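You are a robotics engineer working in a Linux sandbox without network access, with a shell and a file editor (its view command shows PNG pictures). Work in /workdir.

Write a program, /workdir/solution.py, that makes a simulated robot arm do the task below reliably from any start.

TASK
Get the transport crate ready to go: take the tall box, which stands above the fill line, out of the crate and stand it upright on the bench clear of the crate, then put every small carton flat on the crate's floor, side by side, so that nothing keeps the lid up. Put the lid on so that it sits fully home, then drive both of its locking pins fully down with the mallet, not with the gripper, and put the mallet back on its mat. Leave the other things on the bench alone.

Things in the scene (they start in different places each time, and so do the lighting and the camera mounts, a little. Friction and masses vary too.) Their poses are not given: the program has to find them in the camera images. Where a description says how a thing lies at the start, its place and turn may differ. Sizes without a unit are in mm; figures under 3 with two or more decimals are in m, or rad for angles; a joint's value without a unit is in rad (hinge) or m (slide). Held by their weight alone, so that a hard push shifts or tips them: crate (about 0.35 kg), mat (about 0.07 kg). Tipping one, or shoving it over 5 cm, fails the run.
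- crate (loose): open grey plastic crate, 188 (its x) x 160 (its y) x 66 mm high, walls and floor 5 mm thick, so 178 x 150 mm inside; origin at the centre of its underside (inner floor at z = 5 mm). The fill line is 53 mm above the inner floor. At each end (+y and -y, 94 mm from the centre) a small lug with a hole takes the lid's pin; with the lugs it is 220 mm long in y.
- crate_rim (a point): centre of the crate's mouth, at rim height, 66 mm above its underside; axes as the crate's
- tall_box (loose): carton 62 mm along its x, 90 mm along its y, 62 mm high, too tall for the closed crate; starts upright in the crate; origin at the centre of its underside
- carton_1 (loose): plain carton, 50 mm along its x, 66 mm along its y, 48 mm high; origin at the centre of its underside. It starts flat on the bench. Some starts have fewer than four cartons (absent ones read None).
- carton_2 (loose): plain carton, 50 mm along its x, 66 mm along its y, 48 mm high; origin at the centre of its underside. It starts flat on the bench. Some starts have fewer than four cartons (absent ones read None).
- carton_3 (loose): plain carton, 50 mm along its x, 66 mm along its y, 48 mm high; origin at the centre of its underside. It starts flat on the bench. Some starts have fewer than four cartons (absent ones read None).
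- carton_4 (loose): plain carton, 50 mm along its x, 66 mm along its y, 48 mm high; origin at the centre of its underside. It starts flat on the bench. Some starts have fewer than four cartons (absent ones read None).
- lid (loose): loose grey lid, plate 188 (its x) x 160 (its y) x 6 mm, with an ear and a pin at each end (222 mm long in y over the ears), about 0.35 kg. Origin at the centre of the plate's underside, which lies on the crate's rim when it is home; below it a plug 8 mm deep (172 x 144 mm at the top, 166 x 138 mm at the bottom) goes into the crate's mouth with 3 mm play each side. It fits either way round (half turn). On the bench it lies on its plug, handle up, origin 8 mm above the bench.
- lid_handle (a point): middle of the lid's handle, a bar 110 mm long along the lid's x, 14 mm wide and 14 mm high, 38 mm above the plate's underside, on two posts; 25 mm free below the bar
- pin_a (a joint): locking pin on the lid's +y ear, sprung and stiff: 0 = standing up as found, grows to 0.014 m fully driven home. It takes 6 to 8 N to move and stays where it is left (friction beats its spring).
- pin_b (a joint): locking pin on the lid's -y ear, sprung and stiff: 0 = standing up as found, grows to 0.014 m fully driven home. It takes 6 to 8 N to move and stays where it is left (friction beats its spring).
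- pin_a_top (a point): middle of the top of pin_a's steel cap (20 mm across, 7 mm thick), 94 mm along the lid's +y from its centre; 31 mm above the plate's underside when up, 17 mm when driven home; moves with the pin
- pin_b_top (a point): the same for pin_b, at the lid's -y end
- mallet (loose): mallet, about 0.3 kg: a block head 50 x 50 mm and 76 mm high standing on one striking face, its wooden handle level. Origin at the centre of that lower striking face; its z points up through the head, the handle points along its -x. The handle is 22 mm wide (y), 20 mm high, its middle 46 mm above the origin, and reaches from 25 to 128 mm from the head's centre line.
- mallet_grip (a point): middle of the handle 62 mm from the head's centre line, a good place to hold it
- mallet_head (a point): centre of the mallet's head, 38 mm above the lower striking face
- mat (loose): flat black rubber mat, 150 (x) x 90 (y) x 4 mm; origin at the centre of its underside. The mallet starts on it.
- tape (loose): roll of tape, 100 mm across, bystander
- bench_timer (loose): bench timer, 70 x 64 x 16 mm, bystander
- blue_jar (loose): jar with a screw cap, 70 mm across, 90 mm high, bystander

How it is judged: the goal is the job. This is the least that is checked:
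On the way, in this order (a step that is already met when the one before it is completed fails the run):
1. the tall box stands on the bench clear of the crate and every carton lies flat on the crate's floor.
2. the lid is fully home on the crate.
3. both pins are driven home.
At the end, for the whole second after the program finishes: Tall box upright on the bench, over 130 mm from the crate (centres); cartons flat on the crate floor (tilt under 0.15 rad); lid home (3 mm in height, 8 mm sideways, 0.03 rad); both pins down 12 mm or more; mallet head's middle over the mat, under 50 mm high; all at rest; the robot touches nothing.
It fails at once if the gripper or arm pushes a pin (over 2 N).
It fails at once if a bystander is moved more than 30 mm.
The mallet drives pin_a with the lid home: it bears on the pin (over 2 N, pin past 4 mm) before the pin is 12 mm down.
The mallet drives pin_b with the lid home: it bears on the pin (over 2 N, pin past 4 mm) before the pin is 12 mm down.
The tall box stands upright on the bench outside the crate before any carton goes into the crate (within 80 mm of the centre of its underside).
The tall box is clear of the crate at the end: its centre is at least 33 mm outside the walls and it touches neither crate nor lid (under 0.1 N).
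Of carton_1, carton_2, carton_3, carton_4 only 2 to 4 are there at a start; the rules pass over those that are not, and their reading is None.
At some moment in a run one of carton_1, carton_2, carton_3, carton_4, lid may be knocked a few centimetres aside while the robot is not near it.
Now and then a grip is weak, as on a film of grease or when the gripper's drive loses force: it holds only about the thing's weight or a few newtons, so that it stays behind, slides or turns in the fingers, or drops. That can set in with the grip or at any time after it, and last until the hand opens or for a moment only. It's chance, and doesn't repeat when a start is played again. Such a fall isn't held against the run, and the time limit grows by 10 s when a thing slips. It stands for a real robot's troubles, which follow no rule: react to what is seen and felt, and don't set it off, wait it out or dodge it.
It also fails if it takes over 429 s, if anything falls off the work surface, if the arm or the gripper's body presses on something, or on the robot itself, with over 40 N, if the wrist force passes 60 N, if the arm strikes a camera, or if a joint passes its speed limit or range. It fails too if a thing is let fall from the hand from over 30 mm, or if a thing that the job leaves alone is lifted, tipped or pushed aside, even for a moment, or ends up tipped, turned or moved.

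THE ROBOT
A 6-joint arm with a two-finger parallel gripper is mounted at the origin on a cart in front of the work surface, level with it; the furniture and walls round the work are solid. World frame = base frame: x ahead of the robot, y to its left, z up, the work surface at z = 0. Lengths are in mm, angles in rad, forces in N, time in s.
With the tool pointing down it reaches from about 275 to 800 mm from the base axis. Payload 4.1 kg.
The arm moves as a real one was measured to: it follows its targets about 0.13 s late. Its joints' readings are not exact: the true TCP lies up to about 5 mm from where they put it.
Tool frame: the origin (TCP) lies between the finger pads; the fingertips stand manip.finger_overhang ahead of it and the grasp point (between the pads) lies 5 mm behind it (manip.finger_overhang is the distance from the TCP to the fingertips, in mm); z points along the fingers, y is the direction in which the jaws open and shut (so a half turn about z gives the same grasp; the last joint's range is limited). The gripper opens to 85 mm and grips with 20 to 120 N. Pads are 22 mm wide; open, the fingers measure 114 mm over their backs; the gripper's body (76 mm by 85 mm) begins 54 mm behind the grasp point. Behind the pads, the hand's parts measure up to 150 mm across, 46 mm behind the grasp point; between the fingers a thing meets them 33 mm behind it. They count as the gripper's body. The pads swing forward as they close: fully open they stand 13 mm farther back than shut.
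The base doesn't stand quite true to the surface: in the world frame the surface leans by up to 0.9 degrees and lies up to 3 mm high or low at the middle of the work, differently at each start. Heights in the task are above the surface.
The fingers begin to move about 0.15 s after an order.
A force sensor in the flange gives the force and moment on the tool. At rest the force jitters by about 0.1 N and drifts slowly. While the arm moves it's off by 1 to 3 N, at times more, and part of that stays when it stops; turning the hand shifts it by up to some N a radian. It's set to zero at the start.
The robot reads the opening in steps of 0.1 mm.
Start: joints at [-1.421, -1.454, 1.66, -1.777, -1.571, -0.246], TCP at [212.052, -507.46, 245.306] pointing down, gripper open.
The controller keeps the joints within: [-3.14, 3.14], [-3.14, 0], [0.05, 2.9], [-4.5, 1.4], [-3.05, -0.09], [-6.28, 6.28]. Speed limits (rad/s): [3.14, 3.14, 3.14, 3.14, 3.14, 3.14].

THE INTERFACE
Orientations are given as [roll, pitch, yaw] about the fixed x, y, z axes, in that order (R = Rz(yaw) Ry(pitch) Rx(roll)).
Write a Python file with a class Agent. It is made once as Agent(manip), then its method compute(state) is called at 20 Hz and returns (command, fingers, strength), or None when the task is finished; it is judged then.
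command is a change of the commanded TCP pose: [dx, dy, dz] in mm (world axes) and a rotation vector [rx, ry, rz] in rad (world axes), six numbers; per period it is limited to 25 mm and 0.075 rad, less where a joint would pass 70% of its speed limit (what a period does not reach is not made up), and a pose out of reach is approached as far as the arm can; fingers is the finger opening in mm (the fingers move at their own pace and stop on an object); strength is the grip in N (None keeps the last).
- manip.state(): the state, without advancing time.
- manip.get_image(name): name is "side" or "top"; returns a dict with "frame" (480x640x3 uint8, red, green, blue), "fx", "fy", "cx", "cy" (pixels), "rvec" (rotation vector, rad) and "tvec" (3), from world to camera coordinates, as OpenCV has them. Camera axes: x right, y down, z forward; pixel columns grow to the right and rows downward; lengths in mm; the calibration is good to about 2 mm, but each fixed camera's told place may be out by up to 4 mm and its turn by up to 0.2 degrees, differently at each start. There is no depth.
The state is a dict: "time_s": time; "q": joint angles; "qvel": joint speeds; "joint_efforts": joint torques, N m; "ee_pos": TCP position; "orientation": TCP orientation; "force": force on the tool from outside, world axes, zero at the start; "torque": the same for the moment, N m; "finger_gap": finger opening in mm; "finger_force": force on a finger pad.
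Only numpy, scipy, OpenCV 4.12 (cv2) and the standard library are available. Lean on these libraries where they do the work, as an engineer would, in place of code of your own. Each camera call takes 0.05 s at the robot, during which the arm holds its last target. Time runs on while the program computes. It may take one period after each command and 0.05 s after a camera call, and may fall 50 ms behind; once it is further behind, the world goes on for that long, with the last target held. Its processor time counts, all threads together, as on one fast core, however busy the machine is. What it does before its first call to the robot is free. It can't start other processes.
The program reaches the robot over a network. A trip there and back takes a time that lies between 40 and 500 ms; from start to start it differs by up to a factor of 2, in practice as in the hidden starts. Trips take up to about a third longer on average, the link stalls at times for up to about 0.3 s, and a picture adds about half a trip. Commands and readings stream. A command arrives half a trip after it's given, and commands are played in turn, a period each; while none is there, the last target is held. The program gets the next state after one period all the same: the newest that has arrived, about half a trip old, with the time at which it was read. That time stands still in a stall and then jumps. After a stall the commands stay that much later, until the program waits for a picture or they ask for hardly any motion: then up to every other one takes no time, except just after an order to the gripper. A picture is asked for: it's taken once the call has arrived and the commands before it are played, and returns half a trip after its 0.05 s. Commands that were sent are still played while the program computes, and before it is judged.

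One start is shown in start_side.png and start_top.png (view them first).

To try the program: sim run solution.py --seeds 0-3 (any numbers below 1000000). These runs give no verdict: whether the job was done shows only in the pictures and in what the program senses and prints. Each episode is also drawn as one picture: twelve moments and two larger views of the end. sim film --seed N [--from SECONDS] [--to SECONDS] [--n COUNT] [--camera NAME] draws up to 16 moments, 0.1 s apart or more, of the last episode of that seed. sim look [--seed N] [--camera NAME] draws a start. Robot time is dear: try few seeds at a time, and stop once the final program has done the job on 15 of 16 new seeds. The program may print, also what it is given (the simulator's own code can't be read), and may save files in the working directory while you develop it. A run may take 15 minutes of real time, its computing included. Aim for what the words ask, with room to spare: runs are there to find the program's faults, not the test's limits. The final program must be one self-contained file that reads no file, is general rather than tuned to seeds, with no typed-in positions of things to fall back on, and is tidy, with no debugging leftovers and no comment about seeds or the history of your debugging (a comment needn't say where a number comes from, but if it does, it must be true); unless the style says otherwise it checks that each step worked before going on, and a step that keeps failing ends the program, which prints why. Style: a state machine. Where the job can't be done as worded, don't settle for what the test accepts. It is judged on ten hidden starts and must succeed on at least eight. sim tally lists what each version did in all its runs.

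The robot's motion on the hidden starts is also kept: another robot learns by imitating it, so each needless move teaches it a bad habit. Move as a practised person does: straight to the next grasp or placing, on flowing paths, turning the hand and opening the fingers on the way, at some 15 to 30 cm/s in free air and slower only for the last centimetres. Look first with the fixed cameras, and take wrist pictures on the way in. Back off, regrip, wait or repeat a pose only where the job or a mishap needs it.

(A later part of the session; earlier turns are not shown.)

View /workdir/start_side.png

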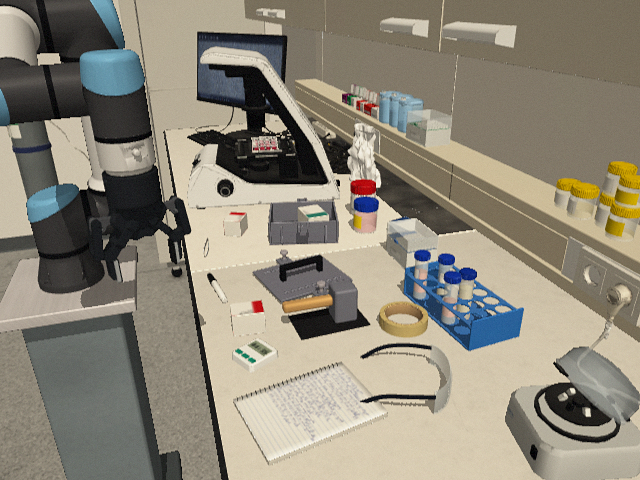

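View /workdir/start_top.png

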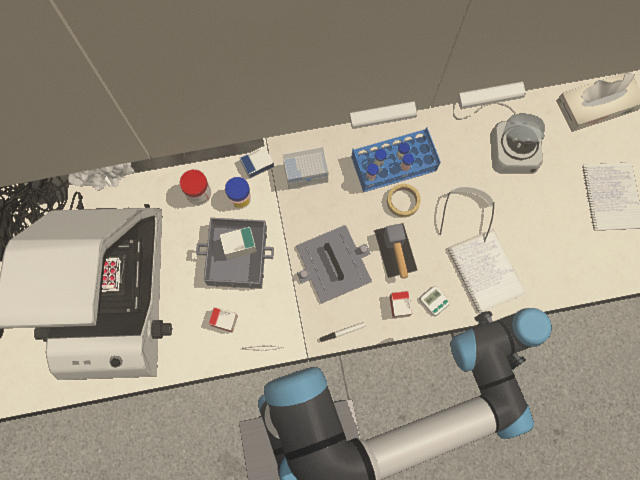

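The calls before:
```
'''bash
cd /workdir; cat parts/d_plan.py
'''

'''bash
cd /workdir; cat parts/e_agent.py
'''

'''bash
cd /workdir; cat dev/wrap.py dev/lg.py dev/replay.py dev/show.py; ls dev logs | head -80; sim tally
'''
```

```text
# ---------------------------------------------------------------------------
# Planning: paths
# ---------------------------------------------------------------------------

PERIOD = 0.05
SPEED, LIFT_SPEED, TURN_SPEED, ACCELERATION = 255, 210, 1.15, 850
HEADROOM = 15       # kept above known things while moving sideways
CRUISE_HEIGHT = 60  # kept above the bench away from both ends of a move


def ease(distance, speed, acceleration, at_least=0.0):
    """Progress from 0 to 1, one value per period: smooth ramps to and from a cruising speed."""
    ramp = np.pi / 2 * speed / acceleration
    seconds = distance / speed + ramp if distance > speed * ramp else np.sqrt(2 * np.pi * distance / acceleration)
    seconds = max(seconds, at_least, PERIOD)
    count = int(np.ceil(seconds / PERIOD))
    t = (np.arange(count) + 0.5) / count
    rate = np.sin(np.pi / 2 * np.minimum(np.minimum(t, 1 - t) * seconds / min(ramp, seconds / 2), 1)) ** 2
    return np.r_[0, np.cumsum(rate) / rate.sum()]


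def free_height(heights, tool, body, floor=0.0):
    """The lowest TCP height at which points fixed to the tool keep their headroom."""
    points = apply(tool, body)
    return (np.maximum(heights[cells_of(points)] + HEADROOM, floor) - points[:, 2]).max() + tool[2, 3]


def arch(start, goal, heights, body):
    """Tool poses from start to goal: rising, crossing and sinking overlap as far as there is room."""
    span, turn = (goal - start)[:3, 3] * (1, 1, 0), turn_between(start, goal)
    size = np.linalg.norm(span) + 60 * np.linalg.norm(turn)
    if size < 2:
        shift = (goal - start)[:3, 3]
        progress = ease(np.linalg.norm(shift), LIFT_SPEED, ACCELERATION / 2)
        return [nudged(start, u * shift, u * turn) for u in progress[1:]]
    marks = np.linspace(0, 1, int(size / 8) + 2)
    needed = np.array([free_height(heights, nudged(start, u * span, u * turn), body,
                                   min(CRUISE_HEIGHT, 1.6 * size * min(u, 1 - u))) for u in marks])
    ends = start[2, 3], goal[2, 3]
    top = max(ends) if max(ends) >= needed.max() and size < 60 else max(*ends, needed.max() + 10)
    least = ease(np.linalg.norm(turn * (1.6, 1.6, 1)), TURN_SPEED, 4 * TURN_SPEED).size * PERIOD
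    across = ease(np.linalg.norm(span), SPEED, ACCELERATION, least)

    def climb(height, needed):
        """Heights from one end up to the top, and how many periods of that come before crossing."""
        limit = np.where(across * size > 1, np.interp(across, marks, needed), -np.inf)
        share = (top - height) / (2 * top - sum(ends) + 1e-6) * len(across) * PERIOD
        options = []
        for seconds in (share, share / 1.5, 0):
            z = height + (top - height) * ease(top - height, LIFT_SPEED, ACCELERATION, seconds)
            lead = next(k for k in range(len(z))
                        if (z[np.minimum(k + np.arange(len(across)), len(z) - 1)] >= limit - 0.01).all())
            options.append((z, lead))
        return min(options, key=lambda option: option[1])

    (up, before), (down, after) = climb(ends[0], needed), climb(ends[1], needed[::-1])
    count = max(before + len(across) + after, len(up) + len(down) - 4)
    tick = np.arange(1, count)
    z = np.interp(tick, np.arange(len(up)), up) + np.interp(count - 1 - tick, np.arange(len(down)), down) - top
    progress = np.interp(tick, np.linspace(before, count - 1 - after, len(across)), across)
    return [nudged(start, u * span + (h - ends[0]) * UP, u * turn) for u, h in zip(progress, z)]


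def vantage(scene, place, tool, q, least_distance):
    """The nearest high tool pose in which the arm hides a place from neither camera."""
    points = place * (1, 1, 0) + level_shifts(100, 50) + 40 * UP
    eyes = [scene.calibration.camera(name).eye for name in ("top", "side")]
    spots = area_grid(60, 180).reshape(-1, 3)
    radius, distance = np.hypot(*spots[:, :2].T), np.linalg.norm(spots - tool[:3, 3], axis=1)
    usable = (radius > REACH[0] + 50) & (radius < REACH[1] - 80) & (distance >= least_distance)
    usable &= scene.from_bulk[cells_of(spots)] > WRIST_ROOM
    best, fewest = None, np.inf
    for spot in spots[usable][distance[usable].argsort()]:
        pose = nudged(levelled(tool, -UP), spot - tool[:3, 3])
        arm = arm_solid(link_frames(joints_for(pose, q)), FULL_OPENING)
        hidden = sum(np.isfinite(arm.trace(eye, unit(points - eye))[0]).sum() for eye in eyes)
        if hidden < fewest:
            best, fewest = pose, hidden
        if hidden == 0:
            break
    return best


# ---------------------------------------------------------------------------
# Planning: how to hold a thing and where to put it
# ---------------------------------------------------------------------------

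LET_GO_HEIGHT = 3.5  # the arm is too stiff to feel its way down, so things are let go just above their place
WRIST_ROOM = 110     # kept between the wrist's axis and large bystanders
MOST_LEAN = 0.9      # of the hand, when a toppled thing is stood up
SLIGHT_LEAN = 0.3    # of the hand, at a thing's final place


@dataclass
class Job:
    """Moving one thing: how to hold it and where it goes."""
    thing: Thing
    grasp: np.ndarray  # the tool's pose in the thing's frame
    width: float
    opening: float
    goal: np.ndarray = None
    shifts_in_hand: int = 0

    def lean(self, up):
        """The hand's angle from the vertical when the given direction of the thing points up."""
        return np.arccos(np.clip(-self.grasp[:3, 2] @ up, -1, 1))

    def regrasps_left(self):
        """How many more grasps it takes, after this one, to bring the thing to its final place."""
        shape = self.thing.shape
        usual = self.lean(UP) < SLIGHT_LEAN and (shape is not CARTON or abs(self.grasp[0, 1]) > 0.9)
        return 0 if usual else 1 + min((turns for up, turns in shape.rests.items() if self.lean(up) < MOST_LEAN),
                                       default=9)


def room_for_hand(tool, gap, things):
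    """The least distance from the hand to the things and the bench."""
    hand = hand_solid(gap).at(tool)
    room = hand.corners()[..., 2].min()
    near = [thing for thing in things if np.linalg.norm(thing.outline - tool[:3, 3], axis=1).min() < 180]
    if near:
        fingers = hand.only(slice(4)).edge_points(8)[0]
        room = min(room, hand.distance(np.concatenate([thing.outline for thing in near])).min(),
                   Solid.union([thing.solid for thing in near]).distance(fingers).min())
    return room


def arm_fits(scene, tool, q, without):
    """Whether the arm reaches a tool pose, and with a leaning hand has room for its wrist."""
    q = joints_for(tool, q)
    frames = link_frames(q)
    wrist = frames[4, :3, 3]
    if (np.linalg.norm(frames[-1, :3, 3] - tool[:3, 3]) > 2 or np.hypot(*wrist[:2]) < REACH[0] - 10
            or (q < JOINT_LIMITS[:, 0] + 0.15).any() or (q > JOINT_LIMITS[:, 1] - 0.15).any()):
        return False
    if -tool[2, 2] > np.cos(SLIGHT_LEAN):
        return True
    points = arm_solid(frames, 0).only([1, 2, 3, -1]).edge_points(30)[0]
    return ((points[:, 2] > scene.height_map(without, 4)[cells_of(points)] + 5).all()
            and scene.from_bulk[cells_of(wrist)] > WRIST_ROOM / 2)


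def grasp_options(shape):
    """Every way of holding a thing: the tool's pose in its frame, the width gripped, and a dislike."""
    def pinch(point, jaws, approach, width, depth):
        pose = pose_of(point + approach * (depth - fingertip_reach(width)))
        pose[:3, :3] = np.stack([np.cross(jaws, approach), jaws, approach], 1)
        return pose, width

    def round_about(jaws):
        first = -UP if jaws[2] == 0 else np.array([1.0, 0, 0])
        return [np.cos(a) * first + np.sin(a) * np.cross(jaws, first) for a in np.arange(16) * np.pi / 8]

    x, y, z = np.eye(3)
    if shape is LID:
        yield *pinch(LID_BAR * z, y, -z, 14, 19), 0
    elif shape is MALLET:
        for (jaws, width), outwards in product(((y, 22), (z, 20)), (0, 22, 44)):
            for approach in round_about(jaws):
                yield *pinch(MALLET_GRIP - outwards * x, jaws, approach, width, 15), outwards / 40
    else:
        for jaws, width in zip((x, y, z), shape.size.round()):
            for approach, aside in product(round_about(jaws), (0, -6, 6, -12, 12)) if width < FULL_OPENING else ():
                point = shape.core + aside * np.cross(jaws, approach)
                yield *pinch(point, jaws, approach, width, 20 - shape.size[2] / 2), abs(aside) / 25


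def plan_job(scene, thing, tool, q):
    """The best way to move a thing on, and its merit: few regrasps, an upright hand, room for error."""
    options = []
    for grasp, width, dislike in grasp_options(thing.shape):
        job = Job(thing, grasp, width, width)
        lean = job.lean(thing.pose[2, :3])
        if lean < MOST_LEAN:
            next_lean = min(job.lean(up) + 9 * turns for up, turns in thing.shape.rests.items()
                            if job.lean(up) < MOST_LEAN or turns == 0) % 9
            options.append((5 * job.regrasps_left() + 2 * max(lean, next_lean) + dislike, job))
    others, best, best_merit = scene.things(thing), None, -np.inf
    for cost, job in sorted(options, key=lambda option: option[0]):
        if 6 / 3 - cost <= best_merit:
            break
        turns = [turn_between(tool, thing.pose @ grasp) for grasp in (job.grasp, job.grasp @ HALF_TURN)]
        if np.argmin([np.linalg.norm(turn) + 3 * max(0, abs(q[5] - turn[2]) - 3) for turn in turns]):
            job.grasp = job.grasp @ HALF_TURN
        room = -np.inf
        for spare in (11, 8, 6, 4.5, 3, 2):
            if room < spare and job.width + 2 * spare <= FULL_OPENING:
                outside = room_for_hand(thing.pose @ job.grasp, job.width + 2 * spare, others)
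                if min(spare, outside) > room:
                    room, job.opening = min(spare, outside), job.width + 2 * spare
        merit = min(room, 6) / 3 - cost
        palm = hand_solid(job.width).only(slice(4, None)).at(job.grasp)
        if (room > 1 and merit > best_merit and palm.distance(thing.shape.outline).min() > 0
                and arm_fits(scene, thing.pose @ job.grasp, q, thing)):
            job.goal = plan_goal(scene, job, q)
            if job.goal is not None:
                best, best_merit = job, merit
    return best, best_merit


def plan_goal(scene, job, q):
    """Where the thing goes as it is held: its final place, or else the bench, as upright as can be."""
    thing, shape = job.thing, job.thing.shape

    def candidates():
        if shape is LID:
            yield from both_ways(scene.crate.pose @ pose_of(CRATE_RIM * UP), thing.pose)
        if shape is CARTON and job.regrasps_left() == 0:
            slot = next_slot(scene, thing)
            yield from () if slot is None else both_ways(slot, thing.pose)
        if shape is MALLET and job.lean(UP) < MOST_LEAN:
            first = scene.mat.pose @ scene.mallet_on_mat
            yield from (nudged(first, 0, UP * turn) for turn in sorted(steps(np.pi, np.pi / 4), key=abs))
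        for up in sorted(shape.rests, key=lambda up: (shape.rests[up], job.lean(up))):
            if job.lean(up) < MOST_LEAN and shape is not LID:
                yield from islice(free_spots(scene, job, levelled(thing.pose, up)), 40)

    for goal in candidates():
        tool = nudged(goal @ job.grasp, LET_GO_HEIGHT * UP)
        if room_for_hand(tool, job.width, scene.things(thing)) > 1.5 and arm_fits(scene, tool, q, thing):
            return goal
    return None


def both_ways(goal, pose):
    """A goal and its half turn, the one nearer in turn to a pose first."""
    return sorted([goal, goal @ HALF_TURN], key=lambda option: angle_between(option, pose))


def crate_slots(scene):
    """The cartons' places: two rows along the crate's y, with room for fingers beside each."""
    paired = [(35, 36.2), (35, -36.2), (-35, 36.2), (-35, -36.2)]
    layout = {2: [(35, 0), (-35, 0)], 3: paired[:2] + [(-35, 0)]}.get(len(scene.cartons), paired)
    facing = np.sign(scene.crate.pose[0, 0])
    return [scene.crate.pose @ pose_of((x * facing, y * facing, CRATE_FLOOR)) for x, y in layout]


def is_out_of_line(scene, carton):
    return all(CARTON.displacement(carton.pose, both_ways(slot, carton.pose)[0]) > MOVED for slot in crate_slots(scene))


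def next_slot(scene, carton):
    """A place in the crate for a carton that leaves room for those still to come; None if there is none."""
    inside = [other for other in scene.cartons if other is not carton and scene.is_over_crate(other.middle)]
    to_come = len(scene.cartons) - len(inside)
    walls = Solid.union([thing.solid for thing in [scene.crate] + inside]).only(slice(1, None))
    grasp, width, _ = next(grasp_options(CARTON))

    def is_free(slot):
        return (walls.distance(apply(slot, CARTON.outline)).min() > 4
                and room_for_hand(nudged(slot @ grasp, LET_GO_HEIGHT * UP), width, [scene.crate] + inside) > 3)

    free = [slot for slot in crate_slots(scene) if is_free(slot)]
    return free[0] if len(free) >= to_come else makeshift_slot(scene, inside, to_come)


def makeshift_slot(scene, inside, to_come):
    """With cartons out of line in the crate: the first place of a packing that works from one corner."""
    middle, floor = CRATE_INSIDE // 2, np.ones(CRATE_INSIDE, np.uint8)
    for other in inside:
        outline = apply(scene.in_crate_frame(other), CARTON.outline)[:, :2] + middle
        cv2.fillConvexPoly(floor, cv2.convexHull(np.rint(outline[:, ::-1]).astype(np.int32)), 0)
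    for margin, corner, order in product((5, 3.5), product((1, -1), repeat=2), ((0, 1), (1, 0))):
        free, slots = floor.copy(), []
        for crosswise in np.repeat(order, to_come):
            body, fingers = (np.roll(size, crosswise) for size in (CARTON.size[:2].round(), (CARTON.size[0] + 29, 22)))
            fits = np.argwhere(np.logical_and(*(
                cv2.erode(free, np.ones((size + 2 * margin).astype(int) | 1), borderValue=0) for size in (body, fingers))))
            if len(fits) and len(slots) < to_come:
                place = fits[(fits @ corner).argmax()]
                low, high = (place - body / 2).astype(int), (place + body / 2).astype(int)
                free[low[0]:high[0], low[1]:high[1]] = 0
                slots.append(flat_pose(*(place - middle), CRATE_FLOOR, crosswise * np.pi / 2))
        if len(slots) == to_come:
            return scene.crate.pose @ slots[0]
    return None


def free_spots(scene, job, attitude):
    """Poses on the open bench, the best first: clear of all else and not far to carry."""
    thing, shape = job.thing, job.thing.shape
    taken = np.zeros(scene.shade.shape, np.uint8)
    for other in scene.things(thing):
        finger_room = (16, 0, 0) if other.shape is CARTON else 0
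        for box in other.solid._replace(half=other.solid.half + finger_room).corners():
            paint(taken, box, 1)
    from_things = np.minimum(distance_from(taken > 0), scene.from_bulk - 10)
    places = area_grid(8).reshape(-1, 3)
    radius, cells = np.hypot(*places[:, :2].T), cells_of(places)
    places = places[(radius > REACH[0] + 30) & (radius < REACH[1] - 30) & (scene.from_bulk[cells] > 85)
                    & (np.minimum(from_things, scene.from_clutter)[cells] > 28)
                    & (np.linalg.norm(places - scene.crate.pose[:3, 3], axis=1) > 165)]
    fingers = apply(job.grasp, hand_solid(job.width + 16).only(slice(2)).corners().reshape(-1, 3))
    widest = np.pi / 2 if job.lean(attitude[2, :3]) < SLIGHT_LEAN else np.pi
    ranked = []
    for turn in steps(widest, widest / 4) if len(places) else ():
        pose = shape.resting(nudged(attitude, 0, UP * turn), np.zeros(3))
        footprint = np.unique(apply(pose, shape.outline)[:, :2].round(), axis=0)
        footprint = np.concatenate([footprint, footprint / 2])
        under, beside = (cells_of(places[:, None, :2] + xy) for xy in (footprint, apply(pose, fingers)[:, :2]))
        to_clutter = scene.from_clutter[under].min(1)
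        to_things = np.minimum(from_things[under].min(1), from_things[beside].min(1) + 8)
        merit = (np.minimum(to_clutter, 20) + np.minimum(to_things, 40) - 20 * scene.shade[under].mean(1)
                 - 0.04 * np.linalg.norm(places - thing.middle, axis=1) - 3 * abs(turn))
        merit[(to_clutter < 8) | (to_things < 16)] = -np.inf
        for _ in range(4):
            k = merit.argmax()
            if np.isfinite(merit[k]):
                ranked.append((merit[k], nudged(pose, places[k])))
                merit[np.linalg.norm(places - places[k], axis=1) < 60] = -np.inf
    return (pose for _, pose in sorted(ranked, key=lambda entry: -entry[0]))


def way_out(scene, thing):
    """The shift that takes a thing from under one of the crate's lugs; zero if it is free to rise."""
    lugs = scene.crate.solid.only(slice(5, None))
    top = thing.outline[:, 2].max()
    if top > CRATE_RIM:
        return np.zeros(3)
    raised = nudged(thing.pose, (CRATE_RIM - top) * UP)
    outwards = scene.crate.pose[:3, 1] * np.sign(scene.in_crate_frame(thing)[1, 3])
    points = lugs.edge_points(4)[0]
    return next((distance * outwards for distance in range(0, 40, 2)
                 if thing.shape.solid.at(nudged(raised, distance * outwards)).distance(points).min() > 2), np.zeros(3))


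def plan_strike(scene, job, pins, q):
    """The mallet's pose on the first of the pins, turned so that the hand has room at all of them."""
    level = levelled(job.thing.pose, UP)

    def cost(turn):
        total = abs(turn)
        for pin in pins:
            tool = MALLET.resting(nudged(level, 0, UP * turn), pin - (PIN_STROKE + 3) * UP) @ job.grasp
            total += max(0, WRIST_ROOM - scene.from_bulk[cells_of(tool[:3, 3])]) / 20
            total += 10 * (room_for_hand(tool, job.width, scene.things(job.thing)) < 6)
            total += 10 * (not arm_fits(scene, tool, q, job.thing))
        return total

    turn = 0 if cost(0) == 0 else min(steps(np.pi, np.pi / 8), key=cost)
    return MALLET.resting(nudged(level, 0, UP * turn), pins[0])
```

```text
# ---------------------------------------------------------------------------
# The state machine
# ---------------------------------------------------------------------------

GRIP = {TALL_BOX: 25, CARTON: 20, LID: 30, MALLET: 65}
BUMP_FORCE = 22
PIN_STOP_FORCE = 11  # more than a moving pin can bear
PIN_OVERTRAVEL = 2.2  # taken up by the give in the grip
SHIFTED = 2.5        # a smaller shift in the hand is taken for measuring noise
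MOST_MISHAPS = 5     # in a row
MOST_GRASPS = 9      # of one thing


class State(Enum):
    DISCOVER = auto()   # find everything
    CHOOSE = auto()     # decide which thing to move next, and how
    APPROACH = auto()   # bring the hand over it and see that it is still there
    GRASP = auto()
    CARRY = auto()      # bring it over its goal and see how it sits in the hand
    SET_DOWN = auto()
    DRIVE_PIN = auto()
    LET_GO = auto()     # open the fingers after a grasp that is not to be carried through
    RECOVER = auto()    # after a mishap: get clear and look
    SURVEY = auto()     # search for lost things with the arm out of the way
    WITHDRAW = auto()   # lift the hand away and check the result
    DONE = auto()


# Where a mishap leads, if not to RECOVER.
AFTER_MISHAP = {State.DISCOVER: State.DISCOVER, State.GRASP: State.LET_GO, State.SURVEY: State.SURVEY}


class Agent:
    """A state is a method that returns the next state; one that moves yields a tool pose each period."""

    def __init__(self, manip):
        self.manip = manip
        self.scene = Scene()
        self.reading = None
        self.tool = self.command = self.q = None  # as last commanded: on the bench, for the robot, as joints
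        self.fingers, self.strength = FULL_OPENING, None
        self.job, self.holding, self.approach_view = None, False, None
        self.pins_left = [PIN_Y, -PIN_Y]
        self.mishaps, self.grasps = 0, Counter()
        self.machine = self.run()

    def compute(self, state):
        self.reading = state
        if self.command is None:
            self.adopt_reading()
        tool = next(self.machine, None)
        if tool is None:
            return None
        self.tool, self.q = tool, joints_for(self.command, self.q)
        previous, self.command = self.command, self.scene.calibration.to_command(tool, self.q)
        change = np.r_[(self.command - previous)[:3, 3], turn_between(previous, self.command)]
        return change, self.fingers, self.strength

    def run(self):
        state = State.DISCOVER
        while state is not State.DONE:
            try:
                result = getattr(self, state.name.lower())()
                state = result if isinstance(result, State) else (yield from result)
            except Mishap as mishap:
                self.mishaps += 1
                if self.mishaps >= MOST_MISHAPS:
                    self.report(f"giving up in {state.name}: {mishap}")
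                    return
                self.report(f"{state.name}: {mishap}")
                state = AFTER_MISHAP.get(state, State.RECOVER)
        self.report("the crate is packed, closed and locked, and the mallet is on its mat")

    def report(self, message):
        print(f"{self.reading['time_s']:.1f} s, {message}")

    # Sensing

    def measured_tool(self):
        return self.scene.calibration.frames(np.array(self.reading["q"]))[-1]

    def adopt_reading(self):
        self.q = np.array(self.reading["q"])
        self.command, self.tool = link_frames(self.q)[-1], self.measured_tool()

    def look(self, *names):
        """Take pictures with the arm at rest; each also improves the calibration."""
        scene, calibration = self.scene, self.scene.calibration
        images = {name: self.manip.get_image(name) for name in names}
        self.reading = self.manip.state()
        at_rest = np.abs(self.reading["qvel"]).max() < 0.02
        if at_rest and np.linalg.norm(self.reading["ee_pos"] - self.command[:3, 3]) > 3:
            self.adopt_reading()
        q, reach = np.array(self.reading["q"]), 3 if scene.backdrops else 7
        arm = arm_solid(calibration.frames(q), self.reading["finger_gap"])
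        for name, image in images.items():
            calibration.tell(name, image)
        views = [View(name, image["frame"], calibration.camera(name), arm, scene.backdrops.get(name))
                 for name, image in images.items()]
        for view in views:
            scene.recalibrate(views, calibration.sight_caps, view, q, reach)
        self.tool = calibration.frames(self.q)[-1] @ np.linalg.inv(link_frames(self.q)[-1]) @ self.command
        if self.holding:
            self.job.thing.pose = self.tool @ np.linalg.inv(self.job.grasp)
        return views

    def check_places(self, things, views):
        """Follow the things in the views; returns whether any of them has moved."""
        before = [thing.pose for thing in things]
        for thing in things:
            self.scene.track(thing, views)
        for thing in things:
            if thing.lost:
                raise Mishap(f"the {thing.shape.name} is not where it was")
        return any(thing.shape.displacement(thing.pose, pose) > MOVED for thing, pose in zip(things, before))

    def neighbours(self):
        """The loose things close to the hand; those in the crate only if it is about to go in there."""
        scene, place = self.scene, self.tool[:3, 3]
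        into_crate = scene.is_over_crate(place) and self.job.thing.shape is CARTON
        return [thing for thing in (scene.box, scene.lid, *scene.cartons)
                if thing is not self.job.thing and (into_crate or not scene.is_packed(thing))
                and np.linalg.norm((thing.outline - place)[:, :2], axis=1).min() < 90]

    def has_dropped(self):
        return self.holding and self.reading["finger_gap"] < self.job.width - 5

    def note_drop(self):
        """Mark the thing as lost below where it left the fingers; returns the mishap."""
        job, shape = self.job, self.job.thing.shape
        pose = self.measured_tool() @ np.linalg.inv(job.grasp)
        floor = self.scene.floor_under(shape, apply(pose, shape.core))
        job.thing.pose = shape.resting(levelled(pose, shape.nearest_rest(pose)), floor)
        job.thing.evidence, job.thing.lost, self.holding = 0, True, False
        return Mishap(f"the {shape.name} slipped out of the fingers")

    def shifted_in_hand(self, view):
        """See how the thing sits in the fingers; if it has shifted, the grasp is brought up to date."""
        job = self.job
        if self.has_dropped():
            raise self.note_drop()
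        pose = self.scene.pose_in_hand(job.thing, self.tool, view)
        if pose is None:
            raise Mishap(f"the {job.thing.shape.name} does not show in the hand")
        if job.thing.shape.displacement(pose, job.thing.pose) < SHIFTED:
            return False
        self.report(f"the {job.thing.shape.name} has shifted in the fingers")
        job.thing.pose, job.grasp = pose, np.linalg.inv(pose) @ self.tool
        job.shifts_in_hand += 1
        return True

    # Moving

    def wait(self, seconds):
        for _ in range(round(seconds / PERIOD)):
            yield self.tool

    def surroundings(self, opening):
        """The heights to stay above, and the points of the hand and its load in the tool frame."""
        if not self.holding:
            return self.scene.height_map(None), hand_solid(max(self.fingers, opening)).edge_points(12)[0]
        job = self.job
        load = apply(np.linalg.inv(job.grasp), job.thing.shape.outline)
        swings = (-1.2, 0, 1.2) if job.thing.shape is MALLET else (0,)  # its head can swing down
        points = [apply(pose_of(rotvec=(0, swing, 0)), load) for swing in swings]
        return self.scene.height_map(job.thing), np.concatenate(points + [hand_solid(job.width).edge_points(12)[0]])

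    def above(self, tool, opening=0, at_least=0):
        """The pose over a tool pose from which the last stretch down begins."""
        heights, body = self.surroundings(opening)
        return nudged(tool, max(at_least, free_height(heights, tool, body) + 2 - tool[2, 3]) * UP)

    def move(self, goal, opening=0, until=lambda: False):
        """Go to a tool pose, setting the fingers once they are clear; False if `until` cut it short."""
        heights, body = self.surroundings(opening)
        clear, force = free_height(heights, self.tool, body), max(0, self.reading["force"][2])
        for pose in arch(self.tool, goal, heights, body):
            if opening and pose[2, 3] >= clear - 0.1:
                self.fingers = opening
            shift, turn = (pose - self.tool)[:3, 3], turn_between(self.tool, pose)
            yield pose
            if self.reading["force"][2] > force + BUMP_FORCE:
                raise Mishap("the hand met something")
            if until():
                return False
            if self.has_dropped():
                mishap = self.note_drop()
                shift[2] = max(shift[2], 0)
                for share in (0.8, 0.6, 0.4, 0.2):
                    yield nudged(self.tool, share * shift, share * turn)
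                raise mishap
        self.fingers = opening or self.fingers
        return True

    def pause_and_look(self, *names):
        yield from self.wait(0.1)
        return self.look(*names)

    # What is left to do

    def due(self):
        """The things of which one is to be moved next."""
        scene = self.scene
        loose = [carton for carton in scene.cartons if not scene.is_packed(carton)]
        if not scene.box_is_out():
            return [scene.box]
        if loose:
            fallen_in = [carton for carton in loose if scene.is_over_crate(carton.middle)]
            if fallen_in or next_slot(scene, loose[0]) is not None:
                return fallen_in or loose
            return [carton for carton in scene.cartons if carton not in loose and is_out_of_line(scene, carton)] or loose
        if not scene.lid_is_home():
            return [scene.lid]
        return [scene.mallet] if self.pins_left or not scene.mallet_is_on_mat() else []

    def use_of_load(self):
        """The next state with a thing in the hand."""
        job = self.job
        striking = (job.thing.shape is MALLET and self.pins_left and self.scene.lid_is_home()
                    and job.regrasps_left() == 0 and job.shifts_in_hand < 2)
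        return State.DRIVE_PIN if striking else State.CARRY

    # States

    def discover(self):
        self.scene.discover(*self.look("top", "side"))
        self.mishaps = 0
        return State.CHOOSE

    def choose(self):
        things = self.due()
        if not things:
            return State.WITHDRAW
        plans = [plan_job(self.scene, thing, self.tool, self.q) for thing in things]
        job, _ = max(plans, key=lambda plan: plan[1] - 1e-4 * np.linalg.norm(
            plan[0].thing.middle - self.tool[:3, 3]) if plan[0] else -np.inf)
        if job is None:
            things[0].lost = True
            raise Mishap(f"there is no room to grasp the {things[0].shape.name} or to put it down")
        if self.grasps[job.thing] >= MOST_GRASPS:
            self.mishaps = MOST_MISHAPS
            raise Mishap(f"the {job.thing.shape.name} does not end up in its place")
        self.job = job
        return State.APPROACH

    def approach(self):
        job = self.job
        yield from self.move(self.above(job.thing.pose @ job.grasp, job.opening), job.opening)
        self.approach_view, = yield from self.pause_and_look("side")
        if self.check_places([job.thing] + self.neighbours(), [self.approach_view]):
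            self.report(f"something has moved by the {job.thing.shape.name}")
            return State.CHOOSE
        return State.GRASP

    def grasp(self):
        job, scene = self.job, self.scene
        self.grasps[job.thing] += 1
        yield from self.move(job.thing.pose @ job.grasp)
        self.fingers, self.strength = 0, GRIP[job.thing.shape]
        top, = yield from self.pause_and_look("top")
        for _ in range(30):
            if self.reading["finger_force"] > self.strength / 2:
                break
            yield self.tool
        else:
            raise Mishap(f"the grip on the {job.thing.shape.name} is weak")
        if abs(self.reading["finger_gap"] - job.width) > 4:
            job.thing.lost = True
            raise Mishap(f"the fingers did not close on the {job.thing.shape.name}")
        others = scene.things(job.thing)
        moved = self.check_places([thing for thing in others if thing.evidence], [top])
        moved |= self.check_places([thing for thing in others if not thing.evidence], [top, self.approach_view])
        if moved and job.thing not in self.due():
            raise Mishap("something that was done has come undone")
        if job.thing.shape is LID and not all(carton.evidence for carton in scene.cartons):
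            next(carton for carton in scene.cartons if not carton.evidence).lost = True
            raise Mishap("a packed carton is hidden from both cameras")
        self.holding = True
        if moved or job.thing.shape is CARTON:
            self.replan_goal()
        shift = way_out(scene, job.thing)
        for share in np.diff(ease(np.linalg.norm(shift), SPEED, ACCELERATION / 2)) if shift.any() else ():
            yield nudged(self.tool, share * (shift + 3 * UP))
        return self.use_of_load()

    def replan_goal(self):
        goal = plan_goal(self.scene, self.job, self.q)
        self.job.goal = self.job.goal if goal is None else goal

    def carry(self):
        job = self.job
        boxed = job.thing.shape in (CARTON, TALL_BOX)  # should it drop, the fingers stop short of its top
        yield from self.move(self.above(job.goal @ job.grasp, at_least=boxed * (20 + HEADROOM)))
        view, = yield from self.pause_and_look("side")
        before = job.thing.pose
        turned = self.shifted_in_hand(view) and angle_between(before, job.thing.pose) > 0.06
        if self.check_places(self.neighbours(), [view]) or (turned and job.shifts_in_hand < 3):
            self.replan_goal()
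            return State.CARRY
        return State.SET_DOWN

    def set_down(self):
        job, shape = self.job, self.job.thing.shape
        floor = np.r_[apply(job.goal, shape.core)[:2], apply(job.goal, shape.outline)[:, 2].min()]
        grip_force = self.reading["finger_force"]
        pose = shape.resting(job.thing.pose, floor + LET_GO_HEIGHT * UP)
        if not (yield from self.move(pose @ job.grasp, until=lambda: self.reading["finger_force"] < 0.75 * grip_force)):
            yield from self.wait(0.4)
            self.shifted_in_hand(*self.look("side"))
            return State.SET_DOWN
        self.holding = False
        tight = room_for_hand(self.tool, job.width + 16, self.scene.things(job.thing)) < 4
        self.fingers = job.width + (6 if tight else 16)
        job.thing.pose, job.thing.evidence = job.goal, 0
        yield from self.wait(0.25)
        self.mishaps = 0
        return State.CHOOSE

    def drive_pin(self):
        job, scene = self.job, self.scene
        self.pins_left.sort(key=lambda y: np.linalg.norm(apply(scene.lid.pose, (0, y, 0)) - self.tool[:3, 3]))
        job.thing.pose = self.tool @ np.linalg.inv(job.grasp)
        pins = apply(scene.lid.pose, [(0, y, PIN_TOP) for y in self.pins_left])
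        on_pin = plan_strike(scene, job, pins, self.q) @ job.grasp
        yield from self.move(self.above(on_pin))
        view, = yield from self.pause_and_look("side")
        if self.shifted_in_hand(view) | self.check_places([scene.lid], [view]):
            self.replan_goal()
            return self.use_of_load()
        if not (yield from self.press(on_pin)):
            job.shifts_in_hand += 1
            raise Mishap("the pin did not come to its stop")
        self.pins_left.pop(0)
        self.mishaps = 0
        return self.use_of_load()

    def press(self, on_pin):
        """Sink onto a pin, push it through its stroke and creep on until its stop is felt."""
        unloaded, start = self.reading["force"][2], self.tool
        touch = start[2, 3] - on_pin[2, 3]
        stop = touch + PIN_STROKE + PIN_OVERTRAVEL
        depth = speed = 0.0
        while depth < stop + 4:
            slowing = np.sqrt(20 ** 2 + ACCELERATION * max(0, touch - 6 - depth) / 2)
            speed = min(speed + ACCELERATION * PERIOD / 2, slowing, max(1.5, 6 * (stop - depth)))
            depth += speed * PERIOD
            yield nudged(start, -depth * UP)
            if self.has_dropped():
                raise self.note_drop()
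            if self.reading["force"][2] - unloaded > PIN_STOP_FORCE:
                return on_pin[2, 3] - self.measured_tool()[2, 3] > PIN_STROKE - 3
            if self.reading["finger_force"] < self.strength / 2:
                break
        return False

    def let_go(self):
        self.holding, self.fingers = False, self.job.opening
        yield from self.wait(0.6)
        return State.RECOVER

    def recover(self):
        scene = self.scene
        yield from self.move(self.above(self.tool))
        lost = [thing for thing in scene.things() if thing.lost]
        if len(lost) == 1 and not lost[0].evidence:
            scene.track(lost[0], (yield from self.pause_and_look("top", "side")), GOOD_FIT)
        if any(thing.lost for thing in lost):
            return State.SURVEY
        return self.use_of_load() if self.holding else State.CHOOSE

    def survey(self):
        scene = self.scene
        lost = next(thing for thing in scene.things() if thing.lost)
        yield from self.move(vantage(scene, lost.middle, self.tool, self.q, 150 * (self.mishaps > 1)))
        views = yield from self.pause_and_look("top", "side")
        for thing in scene.placed(self.job.thing if self.holding else None):
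            scene.track(thing, views)
        scene.track(lost, views, GOOD_FIT)
        if lost.lost:
            scene.find_fallen(lost, *views)
        if any(thing.lost for thing in scene.things()):
            return State.SURVEY
        if self.holding:
            self.replan_goal()
        return self.use_of_load() if self.holding else State.CHOOSE

    def withdraw(self):
        scene = self.scene
        yield from self.move(self.above(self.tool, at_least=60))
        self.check_places([scene.box, scene.lid, scene.mallet], (yield from self.pause_and_look("side")))
        return State.CHOOSE if self.due() else State.DONE
```

```text


import pickle as _pk, time as _tm
_Base = Agent
_last = []
_refine = refine
def refine(*a, **k):
    f = _refine(*a, **k); _last.append(f); return f
class _M:
    def __init__(s, m, a): s.m = m; s.a = a; s.finger_overhang = m.finger_overhang
    def state(s): return s.m.state()
    def get_image(s, n):
        im = s.m.get_image(n)
        d = dict(im); d['frame'] = cv2.imencode('.png', im['frame'], [cv2.IMWRITE_PNG_COMPRESSION, 0])[1] if 0 else im['frame']
        s.a.put('img', n, d, s.m.state())
        return im
class Agent(_Base):
    def __init__(self, manip):
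        self.f = None
        super().__init__(_M(manip, self))
        tr = Scene.track
        def track(sc, thing, views, *a, **k):
            p = thing.pose; f = refine(thing.shape, p, views, sc.placed(thing), reaches=((2, 1.5),)) if 0 else None
            _last.clear(); r = tr(sc, thing, views, *a, **k)
            self.put('track', thing.shape.name, [v.name for v in views], ('LOST' if thing.lost else 'ok') + ' ' + ' '.join('%.2f/%.0f' % (f.score, f.expected) for f in _last), p, thing.pose)
            return r
        Scene.track = track
        ph = Scene.pose_in_hand
        def pih(sc, thing, tool, view):
            _last.clear(); r = ph(sc, thing, tool, view)
            self.put('track', 'INHAND ' + thing.shape.name, [], ('NONE ' if r is None else '') + ' '.join('%.2f/%.0f' % (f.score, f.expected) for f in _last), thing.pose, thing.pose if r is None else r)
            return r
        Scene.pose_in_hand = pih
        for st in State:
            n = st.name.lower()
            if hasattr(self, n): setattr(self, n, self._w(n, getattr(self, n)))
    def _w(self, n, fn):
        def g(*a):
            self.put('state', n, self.job and self.job.thing.shape.name)
            return fn(*a)
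        return g
    def put(self, *a):
        if self.f is None:
            name = '/workdir/logs/%d_%d.pkl' % (_tm.time(), np.random.default_rng().integers(1000)); print('log', name)
            self.f = open(name, 'wb')
        _pk.dump((self.reading['time_s'], *a), self.f); self.f.flush()
    def report(self, m):
        self.put('note', m); super().report(m)
    def look(self, *names):
        v = super().look(*names)
        self.put('scene', self.scene.calibration.errors, [(t.shape.name, t.pose, t.evidence, t.lost) for t in self.scene.things()], self.job and (self.job.thing.shape.name, self.job.grasp, self.holding))
        return v
    def compute(self, s):
        t = _tm.process_time()
        r = super().compute(s)
        self.put('tick', s, self.tool, self.command, self.fingers, _tm.process_time() - t)
        return r
import sys,pickle,glob,numpy as np
np.set_printoptions(linewidth=220,suppress=True,precision=1)
def read(p):
    p=glob.glob('/workdir/logs/*'+p+'*')[-1] if not p.startswith('/') else p
    f=open(p,'rb'); out=[]
    while True:
        try: out.append(pickle.load(f))
        except Exception: return out
def yaw(p): return np.arctan2(p[1,0],p[0,0])
if __name__=='__main__':
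    L=read(sys.argv[1]); a,b=(float(sys.argv[2]),float(sys.argv[3])) if len(sys.argv)>3 else (1e9,0); st=int(sys.argv[4]) if len(sys.argv)>4 else 1; k=0
    for e in L:
        t,kind=e[:2]
        if len(sys.argv)>3 and not a<=t<=b: continue
        if kind=='tick':
            s,tool,cmd,f,cpu=e[2:]; k+=1
            if a<=t<=b and k%st==0: print('   %.2f'%t,'tool',tool[:3,3],'cmdz %.1f'%cmd[2,3],'ee',s['ee_pos'],'F',s['force'],'T',(s['torque']*100).round(),'gap %.1f/%.0f ff %.1f'%(s['finger_gap'],f,s['finger_force']))
            elif cpu>.15: print('   %.2f cpu %.2f'%(t,cpu))
        elif kind=='track': print('%.2f'%t,'   track',e[2],e[3],e[4],e[5][:3,3],'->',(e[6]-e[5])[:3,3],'%.3f'%(yaw(e[6])-yaw(e[5])))
        elif kind in('state','note'): print('%.2f'%t,*e[1:])
from lg import read,glob,np
from common import save
import time
exec(open('/workdir/solution.py').read())
SH={s.name:s for s in (CRATE,LID,CARTON,TALL_BOX,MAT,MALLET)}
def looks(p):
    """yield (time, state, views, things, job, cal) for each look in a log"""
    L=read(p); cal=Calibration(); imgs=[]; st=None; bd={}; sc0=Scene()
    for e in L:
        if e[1]=='state': st=e[2]
        if e[1]=='img': imgs.append(e); cal.tell(e[2],e[3])
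        if e[1]=='scene':
            cal.errors=e[2]; s=imgs[-1][4]; fr=cal.frames(s['q'])
            V=[View(i[2],i[3]["frame"],cal.camera(i[2]),arm_solid(fr,s["finger_gap"]),bd.get(i[2])) for i in imgs]; imgs=[]
            if not bd:
                sc0.calibration=Calibration(); sc0.calibration.told=cal.told; sc0.calibration.errors=e[2]; sc0.discover(*V); bd=sc0.backdrops; looks.sc0=sc0
            yield e[0],st,V,[Thing(SH[x[0]],*x[1:]) for x in e[3]],e[4],cal,fr[-1]
def draw(view,things,centre,half=(50,50),k=4,only=None):
    u,v=view.camera.project(centre).astype(int); a,b,c,e=v-half[1],v+half[1],u-half[0],u+half[0]
    im=cv2.resize(np.clip(np.pad(view.rgb,((200,200),(200,200),(0,0)))[a+200:b+200,c+200:e+200]*225,0,255).astype(np.uint8),None,fx=k,fy=k,interpolation=0)
    for t in only or things:
        E=Edges(view,t.shape,t.pose,[o for o in things if o is not t])
        if len(E.points)==0: continue
        p,n=E.in_picture(t.pose); off,w,_=E.measure(t.pose,1.5)
        for pp,o,ww in zip(p,off,w):
            cv2.circle(im,tuple(np.round((pp-[c,a]+.5)*k-.5).astype(int)),1,(0,255,0) if ww>.05 and abs(o)<.8 else (255,0,255),-1)
    return im
def grid(ims,n):
    ims=ims+[ims[0]*0]*(-len(ims)%n)
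    return np.vstack([np.hstack(ims[j:j+n]) for j in range(0,len(ims),n)])

def scene_of(things,cal):
    import copy
    sc=copy.copy(looks.sc0); sc.calibration=cal
    sc.crate,sc.box,sc.lid,sc.mat,sc.mallet=things[:5]; sc.cartons=things[5:]
    return sc
from replay import *
import sys
ims=[]
for a in sys.argv[1:]:
    p,t0=a.split('@'); t0=float(t0)
    for t,st,V,things,job,cal,tool in looks(p):
        if abs(t-t0)<.3:
            for v in V: ims.append(draw(v,things,tool[:3,3]*[1,1,.6],(90,70),5))
save('h',grid(ims,2))
dev:
all.pkl
capfit.pkl
capfit.py
capture.py
common.py
lg.py
logged.py
probe.py
replay.py
show.py
t_cal.py
t_hand.py
t_plan.py
t_touch.py
t_vis.py
v1.py
v2.py
v3.py
v4.py
wrap.py
x_push.py

logs:
1799219862_269.pkl
1799219862_926.pkl
1799220051_114.pkl
1799220051_356.pkl
1799220051_876.pkl
1799220171_683.pkl
1799220171_744.pkl
1799221138_301.pkl
1799221139_322.pkl
1799221139_607.pkl
1799221139_672.pkl
1799221491_372.pkl
1799221491_550.pkl
1799221491_64.pkl
1799221491_74.pkl
1799221640_265.pkl
1799221669_236.pkl
version 1, dev/capture.py: 4 runs, on seeds 0-3; peak wrist force 0 N, highest fall 0 mm, largest shift of a thing to be left alone 0 mm
version 2, dev/capture.py: 16 runs, on seeds 4-19; peak wrist force 0 N, highest fall 0 mm, largest shift of a thing to be left alone 0 mm
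version 3, dev/probe.py: 3 runs, on seeds 0-2; peak wrist force 62 N, highest fall 0 mm, largest shift of a thing to be left alone 0 mm
version 4, dev/probe.py: 3 runs, on seeds 0-2; peak wrist force 50 N, highest fall 0 mm, largest shift of a thing to be left alone 0 mm
version 5, dev/logged.py: 2 runs, on seeds 0-1; peak wrist force 5 N, highest fall 1 mm, largest shift of a thing to be left alone 0 mm
version 6, dev/logged.py: 3 runs, on seeds 2-4; peak wrist force 60 N, highest fall 0 mm, largest shift of a thing to be left alone 0 mm
version 7, dev/logged.py: 2 runs, on seeds 0-1; peak wrist force 18 N, highest fall 1 mm, largest shift of a thing to be left alone 0 mm
version 8, dev/logged.py: 4 runs, on seeds 0-3; peak wrist force 18 N, highest fall 1 mm, largest shift of a thing to be left alone 0 mm
version 9, dev/logged.py: 6 runs, on seeds 2-7; peak wrist force 62 N, highest fall 1 mm, largest shift of a thing to be left alone 0 mm
The program as it stands hasn't run.
```

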